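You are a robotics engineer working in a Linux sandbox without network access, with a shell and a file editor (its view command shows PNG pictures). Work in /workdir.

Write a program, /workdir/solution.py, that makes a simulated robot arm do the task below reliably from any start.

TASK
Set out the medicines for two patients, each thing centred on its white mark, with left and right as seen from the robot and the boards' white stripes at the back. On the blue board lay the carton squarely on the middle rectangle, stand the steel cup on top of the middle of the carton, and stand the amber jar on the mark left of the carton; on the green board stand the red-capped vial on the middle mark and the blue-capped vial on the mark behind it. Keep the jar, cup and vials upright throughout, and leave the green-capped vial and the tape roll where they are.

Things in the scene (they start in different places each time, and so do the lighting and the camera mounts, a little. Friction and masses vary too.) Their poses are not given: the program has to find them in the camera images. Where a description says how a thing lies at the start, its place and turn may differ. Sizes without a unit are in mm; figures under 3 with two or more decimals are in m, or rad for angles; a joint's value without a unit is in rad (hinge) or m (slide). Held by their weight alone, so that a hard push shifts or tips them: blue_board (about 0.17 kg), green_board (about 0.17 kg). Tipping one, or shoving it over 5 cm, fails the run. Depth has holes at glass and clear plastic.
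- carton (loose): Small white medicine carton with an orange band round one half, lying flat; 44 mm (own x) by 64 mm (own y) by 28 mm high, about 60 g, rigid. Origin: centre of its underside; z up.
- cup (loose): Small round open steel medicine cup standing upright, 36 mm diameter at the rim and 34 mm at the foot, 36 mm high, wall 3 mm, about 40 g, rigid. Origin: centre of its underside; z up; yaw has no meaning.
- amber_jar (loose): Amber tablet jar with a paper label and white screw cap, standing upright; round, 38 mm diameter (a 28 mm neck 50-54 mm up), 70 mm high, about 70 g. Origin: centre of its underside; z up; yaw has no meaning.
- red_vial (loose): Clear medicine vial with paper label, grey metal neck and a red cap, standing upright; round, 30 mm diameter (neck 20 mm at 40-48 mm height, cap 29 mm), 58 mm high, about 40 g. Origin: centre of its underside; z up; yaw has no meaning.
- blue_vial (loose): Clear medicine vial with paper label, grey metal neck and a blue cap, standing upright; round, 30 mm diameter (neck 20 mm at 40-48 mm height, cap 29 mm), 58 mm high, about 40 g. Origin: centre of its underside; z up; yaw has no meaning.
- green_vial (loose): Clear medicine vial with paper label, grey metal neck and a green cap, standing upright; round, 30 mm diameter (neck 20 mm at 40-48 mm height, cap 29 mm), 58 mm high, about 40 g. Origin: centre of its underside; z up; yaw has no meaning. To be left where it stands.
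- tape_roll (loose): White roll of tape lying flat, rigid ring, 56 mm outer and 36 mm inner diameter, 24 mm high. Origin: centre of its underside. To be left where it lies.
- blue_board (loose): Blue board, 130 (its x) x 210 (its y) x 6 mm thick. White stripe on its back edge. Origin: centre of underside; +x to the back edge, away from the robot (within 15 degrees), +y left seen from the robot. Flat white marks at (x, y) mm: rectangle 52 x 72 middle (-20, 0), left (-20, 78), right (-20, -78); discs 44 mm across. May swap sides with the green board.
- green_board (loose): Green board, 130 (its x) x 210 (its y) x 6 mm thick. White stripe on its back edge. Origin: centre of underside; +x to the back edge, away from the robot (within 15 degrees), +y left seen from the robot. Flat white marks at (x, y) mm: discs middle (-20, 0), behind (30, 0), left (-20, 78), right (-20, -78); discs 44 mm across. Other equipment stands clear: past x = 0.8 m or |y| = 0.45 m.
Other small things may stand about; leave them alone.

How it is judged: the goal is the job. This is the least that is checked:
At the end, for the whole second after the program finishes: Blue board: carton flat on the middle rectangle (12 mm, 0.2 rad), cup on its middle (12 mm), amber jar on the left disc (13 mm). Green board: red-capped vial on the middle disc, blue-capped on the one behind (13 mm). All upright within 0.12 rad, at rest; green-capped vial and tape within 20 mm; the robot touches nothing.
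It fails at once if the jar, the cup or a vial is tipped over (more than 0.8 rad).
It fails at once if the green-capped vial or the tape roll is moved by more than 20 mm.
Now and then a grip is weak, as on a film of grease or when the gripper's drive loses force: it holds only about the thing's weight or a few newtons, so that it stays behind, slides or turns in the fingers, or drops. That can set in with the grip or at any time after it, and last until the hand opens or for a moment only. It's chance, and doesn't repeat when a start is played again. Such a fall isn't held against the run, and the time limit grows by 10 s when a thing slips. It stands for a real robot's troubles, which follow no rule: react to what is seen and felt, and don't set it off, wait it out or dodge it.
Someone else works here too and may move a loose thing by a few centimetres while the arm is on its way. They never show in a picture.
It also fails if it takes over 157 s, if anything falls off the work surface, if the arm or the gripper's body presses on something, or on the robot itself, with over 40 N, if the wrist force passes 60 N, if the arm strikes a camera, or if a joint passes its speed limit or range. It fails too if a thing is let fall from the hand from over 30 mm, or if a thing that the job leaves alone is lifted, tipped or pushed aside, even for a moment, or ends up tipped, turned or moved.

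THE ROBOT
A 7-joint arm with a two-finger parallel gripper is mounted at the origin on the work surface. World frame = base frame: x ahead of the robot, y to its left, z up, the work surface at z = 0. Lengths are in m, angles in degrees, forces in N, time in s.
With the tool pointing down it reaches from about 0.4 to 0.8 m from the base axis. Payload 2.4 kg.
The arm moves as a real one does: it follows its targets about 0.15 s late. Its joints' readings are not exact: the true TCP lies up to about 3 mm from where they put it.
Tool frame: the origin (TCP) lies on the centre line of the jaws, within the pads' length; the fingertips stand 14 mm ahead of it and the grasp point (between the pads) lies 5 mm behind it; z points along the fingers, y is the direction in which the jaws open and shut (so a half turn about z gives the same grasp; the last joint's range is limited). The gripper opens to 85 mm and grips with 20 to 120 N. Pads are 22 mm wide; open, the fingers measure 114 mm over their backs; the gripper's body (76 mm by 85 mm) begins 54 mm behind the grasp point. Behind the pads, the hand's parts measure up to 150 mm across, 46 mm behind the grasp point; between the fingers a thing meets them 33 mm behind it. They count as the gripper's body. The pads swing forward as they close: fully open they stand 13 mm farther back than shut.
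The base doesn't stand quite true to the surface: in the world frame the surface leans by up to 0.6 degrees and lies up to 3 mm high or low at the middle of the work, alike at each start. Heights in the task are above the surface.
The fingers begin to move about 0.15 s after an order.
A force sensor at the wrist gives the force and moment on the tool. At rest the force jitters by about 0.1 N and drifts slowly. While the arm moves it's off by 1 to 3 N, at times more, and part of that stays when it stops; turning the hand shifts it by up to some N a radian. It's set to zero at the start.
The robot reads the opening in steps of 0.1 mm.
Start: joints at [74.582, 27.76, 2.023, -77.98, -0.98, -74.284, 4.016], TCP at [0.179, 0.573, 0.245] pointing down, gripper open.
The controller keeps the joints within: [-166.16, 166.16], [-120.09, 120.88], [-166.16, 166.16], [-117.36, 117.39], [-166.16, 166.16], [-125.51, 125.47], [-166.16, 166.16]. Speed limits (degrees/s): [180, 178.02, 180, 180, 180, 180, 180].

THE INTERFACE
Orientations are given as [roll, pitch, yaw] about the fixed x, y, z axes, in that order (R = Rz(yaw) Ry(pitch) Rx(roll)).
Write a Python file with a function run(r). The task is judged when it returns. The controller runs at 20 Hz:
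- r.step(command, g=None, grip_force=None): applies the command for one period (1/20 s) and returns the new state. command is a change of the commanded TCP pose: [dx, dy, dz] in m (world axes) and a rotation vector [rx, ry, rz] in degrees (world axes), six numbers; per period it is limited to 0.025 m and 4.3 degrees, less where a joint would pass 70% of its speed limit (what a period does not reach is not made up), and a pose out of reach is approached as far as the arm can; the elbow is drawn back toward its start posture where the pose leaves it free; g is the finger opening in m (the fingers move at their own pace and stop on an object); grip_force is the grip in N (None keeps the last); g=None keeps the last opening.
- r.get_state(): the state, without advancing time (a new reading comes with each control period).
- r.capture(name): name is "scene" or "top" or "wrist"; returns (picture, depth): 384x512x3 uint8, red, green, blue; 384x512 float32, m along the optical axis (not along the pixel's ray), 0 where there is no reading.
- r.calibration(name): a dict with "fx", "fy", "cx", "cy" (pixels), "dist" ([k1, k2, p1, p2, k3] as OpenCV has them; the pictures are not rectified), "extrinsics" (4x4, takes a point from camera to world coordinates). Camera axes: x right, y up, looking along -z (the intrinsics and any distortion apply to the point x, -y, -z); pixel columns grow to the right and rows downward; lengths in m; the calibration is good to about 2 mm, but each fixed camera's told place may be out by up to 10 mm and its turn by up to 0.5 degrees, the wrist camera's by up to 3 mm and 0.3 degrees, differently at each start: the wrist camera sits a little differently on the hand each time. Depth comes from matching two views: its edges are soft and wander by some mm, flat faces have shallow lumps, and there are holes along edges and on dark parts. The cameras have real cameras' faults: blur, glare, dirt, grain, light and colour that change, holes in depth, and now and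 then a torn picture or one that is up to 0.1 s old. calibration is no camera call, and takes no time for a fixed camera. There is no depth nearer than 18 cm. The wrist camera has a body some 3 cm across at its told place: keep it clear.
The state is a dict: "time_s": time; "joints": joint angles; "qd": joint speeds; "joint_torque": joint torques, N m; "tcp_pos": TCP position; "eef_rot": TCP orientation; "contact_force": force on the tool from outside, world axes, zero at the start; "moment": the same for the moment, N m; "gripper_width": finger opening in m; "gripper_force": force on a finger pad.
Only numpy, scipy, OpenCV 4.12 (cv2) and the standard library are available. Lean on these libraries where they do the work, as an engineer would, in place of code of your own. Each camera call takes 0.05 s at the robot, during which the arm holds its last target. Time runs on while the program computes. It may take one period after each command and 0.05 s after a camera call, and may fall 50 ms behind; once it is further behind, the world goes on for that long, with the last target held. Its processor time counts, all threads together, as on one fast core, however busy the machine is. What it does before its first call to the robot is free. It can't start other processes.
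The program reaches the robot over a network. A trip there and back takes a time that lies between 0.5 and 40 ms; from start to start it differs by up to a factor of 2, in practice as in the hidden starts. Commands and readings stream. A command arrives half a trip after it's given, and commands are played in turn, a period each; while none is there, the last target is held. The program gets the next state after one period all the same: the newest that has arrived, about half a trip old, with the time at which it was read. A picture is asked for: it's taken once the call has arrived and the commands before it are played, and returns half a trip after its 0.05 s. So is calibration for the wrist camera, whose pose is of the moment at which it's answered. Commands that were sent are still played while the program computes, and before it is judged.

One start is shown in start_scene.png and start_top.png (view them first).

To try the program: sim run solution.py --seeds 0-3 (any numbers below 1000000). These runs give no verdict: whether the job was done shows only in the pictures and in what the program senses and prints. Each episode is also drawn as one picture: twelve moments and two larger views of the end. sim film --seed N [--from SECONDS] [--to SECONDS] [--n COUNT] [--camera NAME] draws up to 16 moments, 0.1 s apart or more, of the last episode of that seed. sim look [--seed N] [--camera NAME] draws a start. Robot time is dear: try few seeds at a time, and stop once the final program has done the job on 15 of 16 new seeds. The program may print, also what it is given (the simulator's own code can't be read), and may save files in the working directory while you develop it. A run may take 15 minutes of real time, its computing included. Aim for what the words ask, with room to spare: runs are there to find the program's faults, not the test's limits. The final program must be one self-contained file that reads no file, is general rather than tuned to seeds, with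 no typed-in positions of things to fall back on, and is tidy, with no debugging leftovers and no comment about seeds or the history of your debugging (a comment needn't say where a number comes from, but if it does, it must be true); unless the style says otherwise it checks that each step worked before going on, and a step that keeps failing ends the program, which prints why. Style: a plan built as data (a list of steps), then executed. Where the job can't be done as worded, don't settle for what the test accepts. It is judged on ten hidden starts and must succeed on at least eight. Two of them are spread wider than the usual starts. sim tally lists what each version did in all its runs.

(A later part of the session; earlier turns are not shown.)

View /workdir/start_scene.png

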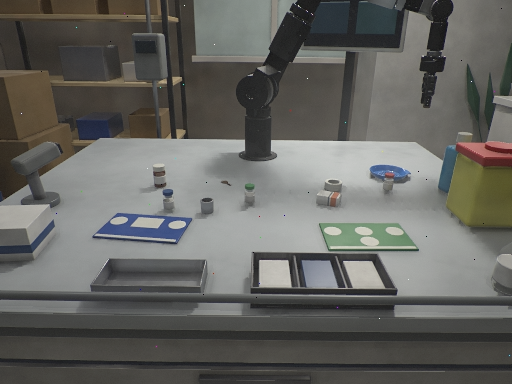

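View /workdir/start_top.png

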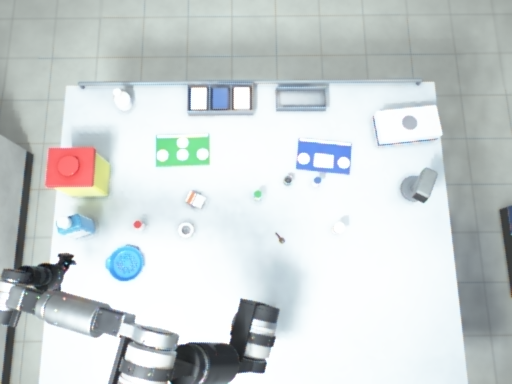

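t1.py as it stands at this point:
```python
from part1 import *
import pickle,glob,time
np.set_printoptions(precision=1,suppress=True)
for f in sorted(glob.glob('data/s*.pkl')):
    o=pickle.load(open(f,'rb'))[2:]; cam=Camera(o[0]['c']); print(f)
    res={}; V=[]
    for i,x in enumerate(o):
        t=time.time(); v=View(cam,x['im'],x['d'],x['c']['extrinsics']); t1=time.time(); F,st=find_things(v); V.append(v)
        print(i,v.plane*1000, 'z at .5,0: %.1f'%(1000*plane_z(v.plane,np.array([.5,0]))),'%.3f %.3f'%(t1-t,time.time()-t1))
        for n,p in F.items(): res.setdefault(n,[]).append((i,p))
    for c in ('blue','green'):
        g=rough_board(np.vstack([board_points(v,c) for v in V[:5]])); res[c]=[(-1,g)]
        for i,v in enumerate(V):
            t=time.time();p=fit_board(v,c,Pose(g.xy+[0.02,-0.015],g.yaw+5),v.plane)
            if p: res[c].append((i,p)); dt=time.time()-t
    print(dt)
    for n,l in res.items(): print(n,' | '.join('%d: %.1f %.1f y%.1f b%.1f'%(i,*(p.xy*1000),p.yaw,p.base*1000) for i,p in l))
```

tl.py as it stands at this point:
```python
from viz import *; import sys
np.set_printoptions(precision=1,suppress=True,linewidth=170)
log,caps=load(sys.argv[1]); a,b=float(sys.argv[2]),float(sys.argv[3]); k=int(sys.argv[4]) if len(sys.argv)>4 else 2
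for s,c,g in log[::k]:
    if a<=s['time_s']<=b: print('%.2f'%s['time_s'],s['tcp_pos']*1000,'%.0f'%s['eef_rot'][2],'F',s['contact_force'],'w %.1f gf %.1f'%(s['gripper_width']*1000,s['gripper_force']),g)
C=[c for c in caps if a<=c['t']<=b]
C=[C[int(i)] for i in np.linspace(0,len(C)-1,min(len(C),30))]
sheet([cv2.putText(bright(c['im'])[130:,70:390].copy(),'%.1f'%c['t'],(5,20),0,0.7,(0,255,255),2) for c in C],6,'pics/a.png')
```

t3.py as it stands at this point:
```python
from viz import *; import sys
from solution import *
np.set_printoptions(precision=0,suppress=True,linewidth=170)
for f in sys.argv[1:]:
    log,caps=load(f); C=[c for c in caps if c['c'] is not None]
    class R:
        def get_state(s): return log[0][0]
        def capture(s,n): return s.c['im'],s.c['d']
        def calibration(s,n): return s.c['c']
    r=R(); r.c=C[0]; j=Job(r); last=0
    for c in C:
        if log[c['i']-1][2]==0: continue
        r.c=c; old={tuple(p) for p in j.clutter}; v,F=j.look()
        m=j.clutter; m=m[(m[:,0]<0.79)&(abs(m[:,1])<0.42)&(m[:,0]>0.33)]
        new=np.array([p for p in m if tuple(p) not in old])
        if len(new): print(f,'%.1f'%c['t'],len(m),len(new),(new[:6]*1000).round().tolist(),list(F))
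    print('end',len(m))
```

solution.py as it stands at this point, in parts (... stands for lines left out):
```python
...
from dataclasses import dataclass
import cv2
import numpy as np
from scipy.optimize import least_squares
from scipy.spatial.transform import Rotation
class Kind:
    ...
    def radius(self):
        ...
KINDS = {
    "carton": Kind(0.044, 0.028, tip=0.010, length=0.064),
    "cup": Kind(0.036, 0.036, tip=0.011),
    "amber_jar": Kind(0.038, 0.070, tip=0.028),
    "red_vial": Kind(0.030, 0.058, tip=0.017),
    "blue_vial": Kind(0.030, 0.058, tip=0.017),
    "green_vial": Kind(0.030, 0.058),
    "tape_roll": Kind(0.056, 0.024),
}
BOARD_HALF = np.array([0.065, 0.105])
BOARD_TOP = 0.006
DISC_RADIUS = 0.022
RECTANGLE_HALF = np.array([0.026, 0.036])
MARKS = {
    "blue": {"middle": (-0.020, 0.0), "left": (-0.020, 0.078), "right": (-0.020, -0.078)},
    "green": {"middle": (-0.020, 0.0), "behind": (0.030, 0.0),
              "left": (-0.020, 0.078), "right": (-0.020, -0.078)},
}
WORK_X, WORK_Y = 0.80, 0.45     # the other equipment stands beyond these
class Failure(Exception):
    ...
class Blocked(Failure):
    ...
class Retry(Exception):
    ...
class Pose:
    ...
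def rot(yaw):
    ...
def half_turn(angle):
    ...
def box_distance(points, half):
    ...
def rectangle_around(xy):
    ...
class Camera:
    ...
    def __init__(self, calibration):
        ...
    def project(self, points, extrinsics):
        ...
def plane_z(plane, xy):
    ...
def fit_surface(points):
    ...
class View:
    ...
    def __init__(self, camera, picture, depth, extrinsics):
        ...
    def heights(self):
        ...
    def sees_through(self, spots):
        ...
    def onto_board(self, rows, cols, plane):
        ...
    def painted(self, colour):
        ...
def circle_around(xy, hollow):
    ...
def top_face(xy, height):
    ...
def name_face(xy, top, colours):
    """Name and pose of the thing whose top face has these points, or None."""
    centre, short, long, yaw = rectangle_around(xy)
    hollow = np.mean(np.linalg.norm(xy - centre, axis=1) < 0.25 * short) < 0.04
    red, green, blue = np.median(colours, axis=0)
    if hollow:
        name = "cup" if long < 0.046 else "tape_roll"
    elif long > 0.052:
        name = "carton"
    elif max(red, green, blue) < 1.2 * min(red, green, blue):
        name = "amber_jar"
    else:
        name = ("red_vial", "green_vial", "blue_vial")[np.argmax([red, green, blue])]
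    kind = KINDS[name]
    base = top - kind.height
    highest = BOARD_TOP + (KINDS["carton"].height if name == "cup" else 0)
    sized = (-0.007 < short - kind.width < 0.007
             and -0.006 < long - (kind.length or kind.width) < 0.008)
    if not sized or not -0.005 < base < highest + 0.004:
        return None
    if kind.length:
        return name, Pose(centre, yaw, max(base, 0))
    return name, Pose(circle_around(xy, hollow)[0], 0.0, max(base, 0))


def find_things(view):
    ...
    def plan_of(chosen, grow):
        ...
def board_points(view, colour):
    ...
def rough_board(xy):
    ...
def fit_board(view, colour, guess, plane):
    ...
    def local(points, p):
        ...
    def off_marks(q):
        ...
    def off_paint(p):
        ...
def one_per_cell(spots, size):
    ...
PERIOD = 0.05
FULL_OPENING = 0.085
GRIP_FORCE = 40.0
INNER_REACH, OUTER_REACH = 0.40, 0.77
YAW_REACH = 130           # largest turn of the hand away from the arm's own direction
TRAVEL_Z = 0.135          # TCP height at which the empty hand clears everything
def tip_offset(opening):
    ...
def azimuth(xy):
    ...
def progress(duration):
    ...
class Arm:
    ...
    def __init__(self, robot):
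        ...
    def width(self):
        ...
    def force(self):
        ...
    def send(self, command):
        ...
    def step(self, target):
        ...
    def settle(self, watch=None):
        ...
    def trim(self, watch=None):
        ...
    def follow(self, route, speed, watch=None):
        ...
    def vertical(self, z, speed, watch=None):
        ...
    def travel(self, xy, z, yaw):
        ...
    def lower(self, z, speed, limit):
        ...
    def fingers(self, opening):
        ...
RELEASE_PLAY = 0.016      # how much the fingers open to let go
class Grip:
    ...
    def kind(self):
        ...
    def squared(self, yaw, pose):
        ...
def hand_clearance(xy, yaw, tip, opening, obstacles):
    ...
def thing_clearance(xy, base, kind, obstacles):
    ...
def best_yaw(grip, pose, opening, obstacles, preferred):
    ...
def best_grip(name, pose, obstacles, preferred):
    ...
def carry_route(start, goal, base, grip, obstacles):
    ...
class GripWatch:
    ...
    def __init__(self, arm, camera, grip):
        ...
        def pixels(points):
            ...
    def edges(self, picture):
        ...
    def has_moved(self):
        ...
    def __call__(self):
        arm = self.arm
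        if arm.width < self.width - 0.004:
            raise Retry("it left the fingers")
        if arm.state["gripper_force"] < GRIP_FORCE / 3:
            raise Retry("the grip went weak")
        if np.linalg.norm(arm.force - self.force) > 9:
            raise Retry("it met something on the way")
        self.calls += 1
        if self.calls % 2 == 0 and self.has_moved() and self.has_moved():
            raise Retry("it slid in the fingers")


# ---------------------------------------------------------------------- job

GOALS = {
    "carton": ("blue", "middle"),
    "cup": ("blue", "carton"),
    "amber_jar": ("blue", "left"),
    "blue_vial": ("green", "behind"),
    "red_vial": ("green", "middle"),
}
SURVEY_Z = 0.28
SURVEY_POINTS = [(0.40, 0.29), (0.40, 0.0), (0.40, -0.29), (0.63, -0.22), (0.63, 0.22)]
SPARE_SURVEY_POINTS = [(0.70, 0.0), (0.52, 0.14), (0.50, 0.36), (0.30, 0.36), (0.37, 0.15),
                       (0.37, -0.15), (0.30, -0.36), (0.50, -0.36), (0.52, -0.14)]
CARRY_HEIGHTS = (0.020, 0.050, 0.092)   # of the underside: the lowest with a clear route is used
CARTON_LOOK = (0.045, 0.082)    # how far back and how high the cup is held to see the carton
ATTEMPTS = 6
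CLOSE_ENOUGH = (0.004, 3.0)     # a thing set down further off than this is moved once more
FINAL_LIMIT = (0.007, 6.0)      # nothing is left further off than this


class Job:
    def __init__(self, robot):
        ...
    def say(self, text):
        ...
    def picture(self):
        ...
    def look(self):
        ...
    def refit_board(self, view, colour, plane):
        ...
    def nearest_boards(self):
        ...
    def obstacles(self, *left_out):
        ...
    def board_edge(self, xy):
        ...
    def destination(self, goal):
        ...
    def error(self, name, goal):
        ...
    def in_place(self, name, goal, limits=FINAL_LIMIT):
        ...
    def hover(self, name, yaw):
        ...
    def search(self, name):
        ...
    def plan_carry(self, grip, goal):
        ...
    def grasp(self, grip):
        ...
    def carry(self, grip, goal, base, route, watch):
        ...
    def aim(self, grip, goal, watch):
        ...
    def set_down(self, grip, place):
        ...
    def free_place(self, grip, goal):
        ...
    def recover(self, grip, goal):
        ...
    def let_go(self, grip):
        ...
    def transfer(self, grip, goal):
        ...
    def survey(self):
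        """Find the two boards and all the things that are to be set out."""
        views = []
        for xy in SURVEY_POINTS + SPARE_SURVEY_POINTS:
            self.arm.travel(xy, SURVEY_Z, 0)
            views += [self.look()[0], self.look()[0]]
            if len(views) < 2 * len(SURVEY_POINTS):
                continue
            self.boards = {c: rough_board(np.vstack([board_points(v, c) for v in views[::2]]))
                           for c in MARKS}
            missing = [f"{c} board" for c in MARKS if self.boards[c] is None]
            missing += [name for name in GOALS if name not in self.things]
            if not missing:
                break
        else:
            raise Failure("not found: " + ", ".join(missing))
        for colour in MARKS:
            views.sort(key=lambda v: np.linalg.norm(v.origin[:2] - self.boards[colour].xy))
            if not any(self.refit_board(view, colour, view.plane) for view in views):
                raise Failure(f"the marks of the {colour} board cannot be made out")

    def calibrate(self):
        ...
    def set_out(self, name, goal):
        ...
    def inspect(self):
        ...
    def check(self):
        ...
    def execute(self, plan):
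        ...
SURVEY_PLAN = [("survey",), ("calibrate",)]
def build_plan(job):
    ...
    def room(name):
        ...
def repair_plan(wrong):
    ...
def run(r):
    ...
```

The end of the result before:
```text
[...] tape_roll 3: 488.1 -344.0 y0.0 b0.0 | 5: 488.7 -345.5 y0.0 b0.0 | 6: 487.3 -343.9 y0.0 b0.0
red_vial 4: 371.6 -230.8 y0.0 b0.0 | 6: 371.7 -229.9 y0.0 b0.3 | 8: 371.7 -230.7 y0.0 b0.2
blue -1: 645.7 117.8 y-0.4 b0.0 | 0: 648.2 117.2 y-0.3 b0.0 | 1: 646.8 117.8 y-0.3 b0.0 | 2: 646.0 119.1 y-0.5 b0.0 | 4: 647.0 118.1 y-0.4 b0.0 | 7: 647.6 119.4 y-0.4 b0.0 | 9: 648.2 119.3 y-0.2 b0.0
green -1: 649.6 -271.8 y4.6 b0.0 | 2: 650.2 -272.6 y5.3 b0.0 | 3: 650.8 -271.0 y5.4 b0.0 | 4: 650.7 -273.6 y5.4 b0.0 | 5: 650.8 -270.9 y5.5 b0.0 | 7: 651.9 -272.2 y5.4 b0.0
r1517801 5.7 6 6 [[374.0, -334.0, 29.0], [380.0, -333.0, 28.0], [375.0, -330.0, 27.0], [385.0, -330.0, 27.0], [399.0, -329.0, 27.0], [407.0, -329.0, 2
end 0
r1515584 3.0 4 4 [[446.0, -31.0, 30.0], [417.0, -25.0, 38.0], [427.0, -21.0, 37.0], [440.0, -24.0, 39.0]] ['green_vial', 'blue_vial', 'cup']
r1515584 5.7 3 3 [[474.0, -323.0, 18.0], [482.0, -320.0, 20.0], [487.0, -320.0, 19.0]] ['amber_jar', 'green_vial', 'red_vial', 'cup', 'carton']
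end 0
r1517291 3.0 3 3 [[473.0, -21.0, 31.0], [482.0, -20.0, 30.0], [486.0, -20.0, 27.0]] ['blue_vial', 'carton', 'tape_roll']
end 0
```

```bash
cd /workdir; python3 - <<'E'
s=open('part1.py').read()
s=s.replace('''    red, green, blue = np.median(colours, axis=0)
    if hollow:''','''    colour = np.median(colours, axis=0)
    if hollow:''')
s=s.replace('''    elif max(red, green, blue) < 1.2 * min(red, green, blue):
        name = "amber_jar"
    else:
        name = ("red_vial", "green_vial", "blue_vial")[np.argmax([red, green, blue])]
''','''    elif short > 0.034 and colour.max() < 1.35 * colour.min():
        name = "amber_jar"
    elif colour.max() > 1.12 * np.median(colour):
        name = ("red_vial", "green_vial", "blue_vial")[np.argmax(colour)]
    else:
        return None
''')
open('part1.py','w').write(s)
s=open('part2.py').read()
a=s.index("SPARE_SURVEY_POINTS = "); b=s.index("CARRY_HEIGHTS =")
s=s[:a]+'''SPARE_SURVEY_POINTS = [(0.50, 0.37), (0.30, 0.34), (0.35, 0.11), (0.35, -0.11), (0.30, -0.34),
                       (0.50, -0.37), (0.52, -0.12), (0.52, 0.12), (0.70, 0.0)]
'''+s[b:]
s=s.replace('''            if not missing:
                break
        else:
            raise Failure("not found''','''            if not missing and len(self.things) == len(KINDS):
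                break
        if missing:
            raise Failure("not found''')
s=s.replace('"""Find the two boards and all the things that are to be set out."""','"""Find the two boards, the things to be set out and the things to keep clear of."""')
open('part2.py','w').write(s)
E
cat part1.py part2.py > solution.py; cat solution.py rec.py > dev.py; python3 t1.py | grep -c . ; time sim run dev.py --seeds 6-9
```

```text
90
seed 6: ran (76.26 s, 0.26 s of it while the program computed)
  peaks (forces smoothed over 0.04 s; joint_speed as a share of its limit): {'wrist_N': 18.85, 'joint_speed': 0.33}
  printed:
      18.4 s  the camera's told place is out by [-0.  -1.4] mm
      21.0 s  carton: picking up with 51 mm of room, to be carried 20 mm high
      32.4 s  carton: in place, 1.3 mm off
      33.9 s  cup: picking up with 177 mm of room, to be carried 50 mm high
      38.4 s  cup: it is down, but the grip was too slack to feel it
      39.8 s  cup: the grip went weak
      40.3 s  cup: picking up with 178 mm of room, to be carried 50 mm high
      46.6 s  cup: it met something on the way
      47.1 s  cup: picking up with 178 mm of room, to be carried 50 mm high
      53.6 s  cup: it met something on the way
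      54.2 s  cup: picking up with 177 mm of room, to be carried 50 mm high
      60.7 s  cup: it met something on the way
      61.2 s  cup: picking up with 176 mm of room, to be carried 50 mm high
      67.7 s  cup: it met something on the way
      68.3 s  cup: picking up with 175 mm of room, to be carried 50 mm high
      74.8 s  cup: it met something on the way
      74.8 s  stopped: the cup could not be set out
    /workdir/data/r1562843.pkl
seed 7: ran (62.69 s, 0.05 s of it while the program computed)
  peaks (forces smoothed over 0.04 s; joint_speed as a share of its limit): {'wrist_N': 18.26, 'joint_speed': 0.33}
  printed:
      17.9 s  the camera's told place is out by [-0.6  0.1] mm
      21.2 s  carton: picking up with 40 mm of room, to be carried 20 mm high
      27.6 s  carton: it met something on the way
      28.1 s  carton: picking up with 41 mm of room, to be carried 20 mm high
      33.4 s  carton: it is down, but the grip was too slack to feel it
      34.8 s  carton: it met something on the way
      35.3 s  carton: picking up with 41 mm of room, to be carried 20 mm high
      41.5 s  carton: it met something on the way
      42.0 s  carton: picking up with 40 mm of room, to be carried 20 mm high
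      46.5 s  carton: it is down, but the grip was too slack to feel it
      47.9 s  carton: it met something on the way
      48.4 s  carton: picking up with 40 mm of room, to be carried 20 mm high
      54.6 s  carton: it met something on the way
      55.1 s  carton: picking up with 39 mm of room, to be carried 20 mm high
      61.3 s  carton: it met something on the way
      61.3 s  stopped: the carton could not be set out
    /workdir/data/r1559923.pkl
seed 8: ran (89.49 s, 0.53 s of it while the program computed)
  peaks (forces smoothed over 0.04 s; joint_speed as a share of its limit): {'wrist_N': 19.2, 'joint_speed': 0.38}; upsets: ['carton was moved 16 mm at 28.7 s']
  printed:
      28.1 s  the camera's told place is out by [-0.9  0.4] mm
      32.5 s  carton: picking up with 71 mm of room, to be carried 20 mm high
      43.9 s  carton: in place, 1.6 mm off
      47.3 s  cup: picking up with 29 mm of room, to be carried 92 mm high
      53.6 s  cup: it met something on the way
      54.1 s  cup: picking up with 30 mm of room, to be carried 92 mm high
      60.3 s  cup: it met something on the way
      60.9 s  cup: picking up with 30 mm of room, to be carried 92 mm high
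      67.2 s  cup: it met something on the way
      67.7 s  cup: picking up with 31 mm of room, to be carried 50 mm high
      74.1 s  cup: it met something on the way
      74.7 s  cup: picking up with 31 mm of room, to be carried 50 mm high
      81.1 s  cup: it met something on the way
      81.6 s  cup: picking up with 32 mm of room, to be carried 50 mm high
      88.0 s  cup: it met something on the way
      88.0 s  stopped: the cup could not be set out
    /workdir/data/r1563670.pkl
seed 9: ran (78.86 s, 0.22 s of it while the program computed)
  peaks (forces smoothed over 0.04 s; joint_speed as a share of its limit): {'wrist_N': 16.51, 'joint_speed': 0.43}; upsets: ['carton was moved 22 mm at 19.3 s']
  printed:
      18.5 s  the camera's told place is out by [ 0.3 -1.8] mm
      22.9 s  carton: picking up with 43 mm of room, to be carried 20 mm high
      35.9 s  carton: in place, 0.6 mm off
      38.2 s  cup: picking up with 65 mm of room, to be carried 50 mm high
      44.3 s  cup: it met something on the way
      44.8 s  cup: picking up with 66 mm of room, to be carried 50 mm high
      50.9 s  cup: it met something on the way
      51.4 s  cup: picking up with 67 mm of room, to be carried 50 mm high
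      57.6 s  cup: it met something on the way
      58.1 s  cup: picking up with 68 mm of room, to be carried 50 mm high
      62.7 s  cup: it is down, but the grip was too slack to feel it
      64.0 s  cup: it met something on the way
      64.5 s  cup: picking up with 69 mm of room, to be carried 50 mm high
      70.7 s  cup: it met something on the way
      71.2 s  cup: picking up with 70 mm of room, to be carried 50 mm high
      77.4 s  cup: it met something on the way
      77.4 s  stopped: the cup could not be set out
    /workdir/data/r1563682.pkl
seed 6 drawn, picture: /workdir/pics/film_15_6.png
seed 7 drawn, picture: /workdir/pics/film_15_7.png
seed 8 drawn, picture: /workdir/pics/film_15_8.png
seed 9 drawn, picture: /workdir/pics/film_15_9.png
4 run

real	2m2.722s
user	0m0.024s
sys	0m0.007s
```

```bash
cd /workdir; python3 tl.py r1559923 23.5 25.2 1 | cut -c1-90; echo;  python3 tl.py r1559923 30.3 33.6 1 | cut -c1-90; python3 t3.py r1563670 | cut -c1-250
```

```text
23.53 [469.  252.   28.2] -16 F [-0.5 -1.3 -0.2] w 82.0 gf 0.0 0.082
23.58 [469.  252.   25.5] -16 F [-0.5 -1.7  0.2] w 82.0 gf 0.0 0.082
23.63 [468.9 252.   23.1] -16 F [-0.4 -1.9  0.1] w 82.0 gf 0.0 0.082
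23.68 [468.8 251.9  21.3] -16 F [-0.3 -2.  -0.1] w 82.0 gf 0.0 0.082
23.73 [468.8 251.9  20.1] -16 F [-0.2 -1.7 -0.1] w 82.0 gf 0.0 0.082
23.78 [468.9 251.9  19.4] -16 F [-0.2 -1.8 -0.2] w 82.0 gf 0.0 0.082
23.83 [469.  252.   19.2] -16 F [-0.4 -1.7  0. ] w 82.0 gf 0.0 0.082
23.88 [469.1 252.   19.1] -16 F [-0.3 -1.7 -0.1] w 82.0 gf 0.0 0.082
23.93 [469.1 252.1  19.1] -16 F [-0.3 -1.7 -0. ] w 82.0 gf 0.0 0.0
23.98 [469.1 252.1  19. ] -16 F [-0.3 -1.8 -0.2] w 82.0 gf 0.0 0.0
24.03 [469.1 252.1  19. ] -16 F [-0.5 -1.9 -0.1] w 82.0 gf 0.0 0.0
24.08 [469.1 252.   18.9] -16 F [-0.4 -1.8 -0.3] w 78.6 gf 0.0 0.0
24.13 [469.  252.   18.8] -16 F [-0.3 -1.8 -0.2] w 71.9 gf 0.0 0.0
24.18 [469.  252.   18.8] -16 F [-0.3 -1.8 -0.1] w 64.8 gf 0.0 0.0
24.23 [469.2 252.1  19.1] -15 F [-0.8 -0.2  7.8] w 63.0 gf 43.6 0.0
24.28 [469.2 252.1  19.1] -15 F [-1.8 -1.7  8.8] w 63.0 gf 43.8 0.0
24.33 [469.2 252.1  19.1] -15 F [-3.  -2.  10.2] w 63.0 gf 44.0 0.0
24.47 [469.2 252.1  19.1] -15 F [-4.  -2.6 10.5] w 63.0 gf 44.0 0.0
24.58 [469.2 252.1  19.1] -15 F [-3.5 -2.4  9.2] w 63.0 gf 43.8 0.0
24.63 [469.2 252.1  19.1] -15 F [-2.6 -2.1  6.5] w 63.0 gf 43.6 0.0
24.75 [469.1 252.1  19.7] -16 F [-0.7 -1.8 -0.6] w 63.0 gf 43.8 0.0
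24.80 [468.9 252.   20.4] -16 F [-0.5 -1.8 -0.7] w 63.0 gf 43.8 0.0
24.85 [468.7 251.8  21.5] -16 F [-0.7 -1.6 -0.4] w 63.0 gf 43.8 0.0
24.90 [468.7 251.8  22.6] -16 F [-0.4 -2.  -0.5] w 63.0 gf 43.8 0.0
24.95 [468.7 251.8  23.4] -16 F [-0.2 -1.8 -0.1] w 63.0 gf 43.8 0.0
25.00 [468.8 251.8  23.8] -16 F [-0.2 -1.8 -0.3] w 63.0 gf 43.8 0.0
25.05 [468.8 251.8  24. ] -16 F [-0.4 -2.  -0.5] w 63.0 gf 43.8 0.0
25.10 [468.7 251.8  24.1] -16 F [-0.4 -1.9 -0.3] w 63.0 gf 43.8 0.0
25.15 [468.7 251.8  24.1] -16 F [-0.5 -1.9 -0.3] w 63.0 gf 43.8 0.0
25.20 [468.7 251.8  24.1] -16 F [-0.3 -1.9 -0.3] w 63.0 gf 43.8 0.0

30.32 [468.6 252.   23. ] -16 F [-0.7 -1.8  0.3] w 82.0 gf 0.0 0.082
30.37 [468.6 252.   21.2] -16 F [-0.4 -2.1 -0.7] w 82.0 gf 0.0 0.082
30.42 [468.6 251.9  20. ] -16 F [-0.5 -1.6 -0.1] w 82.0 gf 0.0 0.082
30.47 [468.6 252.   19.3] -16 F [-0.5 -1.5  0.1] w 82.0 gf 0.0 0.082
30.52 [468.7 252.   19.1] -16 F [-0.5 -1.6  0.1] w 82.0 gf 0.0 0.082
30.57 [468.8 252.1  19.1] -16 F [-0.5 -1.6  0.1] w 82.0 gf 0.0 0.082
30.62 [468.9 252.1  19.1] -16 F [-0.5 -1.5  0.2] w 82.0 gf 0.0 0.0
30.67 [468.9 252.2  19.1] -16 F [-0.7 -1.5  0.2] w 82.0 gf 0.0 0.0
30.72 [468.9 252.2  19.1] -16 F [-0.7 -1.5  0.2] w 82.0 gf 0.0 0.0
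30.77 [468.9 252.2  19.1] -16 F [-0.7 -1.6  0. ] w 78.6 gf 0.0 0.0
30.82 [468.9 252.2  19.1] -16 F [-0.6 -1.6  0.3] w 71.9 gf 0.0 0.0
30.87 [468.9 252.2  19.1] -16 F [-0.7 -1.6  0. ] w 64.8 gf 0.0 0.0
30.92 [469.1 252.3  19.4] -16 F [-1.2 -0.5 14.5] w 63.0 gf 44.3 0.0
30.97 [469.1 252.3  19.4] -16 F [-1.4 -1.2 15.7] w 63.0 gf 44.4 0.0
31.02 [469.1 252.3  19.4] -16 F [-1.2 -1.2 15.1] w 63.0 gf 44.4 0.0
31.15 [469.1 252.3  19.4] -16 F [-1.3 -1.1 15.3] w 63.0 gf 44.4 0.0
31.27 [469.1 252.3  19.4] -16 F [-1.3 -1.  15.3] w 63.0 gf 44.4 0.0
31.32 [469.1 252.3  19.4] -16 F [-1.  -1.  13.9] w 63.0 gf 44.3 0.0
31.43 [468.8 252.2  19.7] -16 F [-0.5 -1.6 -0.4] w 63.0 gf 43.8 0.0
31.48 [468.4 251.9  20.1] -16 F [-0.5 -1.4 -0.9] w 63.0 gf 43.8 0.0
31.53 [468.1 251.8  21. ] -16 F [-0.3 -1.8 -0.8] w 63.0 gf 43.8 0.0
31.58 [468.  251.8  22.1] -16 F [-0.7 -1.8 -0.7] w 63.0 gf 43.8 0.0
31.63 [468.  251.8  22.9] -16 F [-0.8 -1.9 -0.3] w 63.0 gf 43.8 0.0
31.68 [468.  251.8  23.4] -16 F [-0.6 -1.7 -0.4] w 63.0 gf 43.8 0.0
31.73 [468.  251.8  23.6] -16 F [-0.5 -1.7 -0.3] w 63.0 gf 43.8 0.0
31.78 [468.  251.8  23.7] -16 F [-0.6 -1.7 -0.4] w 63.0 gf 43.8 0.0
31.83 [468.  251.8  23.8] -16 F [-0.6 -1.6 -0.6] w 63.0 gf 43.8 0.0
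31.88 [468.2 252.   23.9] -16 F [-0.5 -1.6 -0.6] w 63.8 gf 13.0 0.0
31.93 [468.4 252.   24. ] -16 F [-0.5 -1.8 -0.5] w 63.8 gf 8.6 0.0
31.98 [468.4 252.1  24.1] -16 F [-0.6 -1.8 -0.5] w 63.8 gf 8.2 0.0
32.03 [468.5 252.1  24.2] -16 F [-0.7 -1.8 -0.4] w 63.8 gf 8.1 0.0
32.08 [468.5 252.2  24.2] -16 F [-0.6 -1.7 -0.3] w 63.8 gf 8.1 0.0
32.13 [468.6 252.2  24.2] -16 F [-0.5 -1.7 -0.3] w 63.8 gf 8.1 0.0
32.18 [468.6 252.2  24.3] -16 F [-0.7 -1.7 -0.4] w 63.8 gf 8.1 0.0
32.23 [468.6 252.2  24.3] -16 F [-0.6 -1.7 -0.4] w 63.8 gf 8.1 0.0
32.28 [468.6 252.2  24.3] -16 F [-0.6 -1.7 -0.3] w 63.8 gf 8.1 0.0
32.33 [468.6 252.2  24.3] -16 F [-0.6 -1.8 -0.3] w 63.8 gf 8.1 0.0
32.38 [468.6 252.2  24.3] -16 F [-0.6 -1.7 -0.4] w 63.8 gf 8.1 0.0
32.43 [468.6 252.2  24.3] -16 F [-0.6 -1.7 -0.4] w 63.8 gf 8.1 0.0
32.48 [468.8 252.3  24.2] -16 F [-0.5 -1.5 -0.1] w 63.8 gf 8.1 0.0
32.53 [469.1 252.5  23.9] -16 F [-0.8 -1.5 -0.4] w 63.8 gf 8.1 0.0
32.58 [469.2 252.5  23.3] -16 F [-0.7 -1.8 -0.4] w 63.8 gf 8.1 0.0
32.63 [469.3 252.5  22.6] -16 F [-0.7 -1.7 -0.2] w 63.8 gf 8.1 0.0
32.68 [469.4 252.5  21.9] -16 F [-0.5 -1.8 -0.2] w 63.8 gf 8.1 0.0
32.73 [469.4 252.5  21.2] -16 F [-0.4 -1.8 -0.4] w 63.8 gf 8.1 0.0
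32.78 [469.5 252.5  20.6] -16 F [-0.6 -2.  -0.4] w 63.8 gf 8.1 0.0
32.83 [469.6 252.6  20. ] -16 F [-0.5 -1.9 -0.6] w 63.8 gf 8.1 0.0
32.88 [469.6 252.5  19.3] -16 F [-0.5 -1.4  0.5] w 63.8 gf 8.2 0.0
32.93 [469.5 252.5  18.7] -16 F [-0.4 -1.1  0.7] w 63.8 gf 8.0 0.0
32.98 [469.5 252.4  18.1] -16 F [-0.2 -1.   0.6] w 63.8 gf 8.2 0.0
33.03 [469.3 252.3  17.5] -16 F [-0.4 -1.   0.7] w 63.8 gf 8.1 0.0
33.08 [469.2 252.2  16.9] -16 F [-0.6 -1.5  0.7] w 63.8 gf 8.1 0.0
33.13 [469.1 252.1  16.4] -16 F [-0.6 -1.3  0.7] w 63.8 gf 8.1 0.0
33.18 [469.1 252.   15.9] -16 F [-0.4 -1.3  0.7] w 63.8 gf 8.1 0.0
33.23 [469.  251.9  15.7] -16 F [-0.1 -1.2  0.9] w 63.8 gf 8.1 0.0
33.28 [468.9 251.9  15.5] -16 F [-0.1 -1.6  0.9] w 63.8 gf 8.1 0.0
33.33 [468.9 252.   15.4] -16 F [-0.1 -1.6  0.8] w 63.8 gf 8.1 0.0
33.38 [468.9 252.   15.3] -16 F [-0.1 -1.5  0.9] w 63.8 gf 8.1 0.0
33.43 [468.9 252.   15.3] -16 F [-0.  -1.6  1. ] w 63.8 gf 8.1 0.08
33.48 [468.9 252.   15.3] -16 F [-0.1 -1.6  0.9] w 63.8 gf 8.1 0.08
33.53 [468.9 252.   15.3] -16 F [-0.1 -1.6  1. ] w 63.8 gf 8.1 0.08
33.58 [468.8 252.   15.3] -16 F [-0.3 -1.6  0.3] w 67.3 gf 0.0 0.08
r1563670 5.8 19 19 [[377.0, -308.0, 59.0], [385.0, -309.0, 59.0], [367.0, -299.0, 60.0], [381.0, -298.0, 59.0], [390.0, -304.0, 57.0], [371.0, -294.0, 55.0]] ['blue_vial', 'green_vial', 'carton']
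r1563670 5.8 19 12 [[370.0, -312.0, 59.0], [384.0, -308.0, 60.0], [367.0, -298.0, 60.0], [388.0, -301.0, 59.0], [390.0, -302.0, 58.0], [379.0, -294.0, 30.0]] ['blue_vial', 'green_vial', 'carton']
r1563670 8.7 12 4 [[436.0, -222.0, 71.0], [457.0, -212.0, 71.0], [430.0, -204.0, 72.0], [457.0, -200.0, 71.0]] ['red_vial', 'blue_vial', 'cup']
r1563670 8.7 12 1 [[436.0, -218.0, 71.0]] ['red_vial', 'blue_vial', 'cup']
end 0
```

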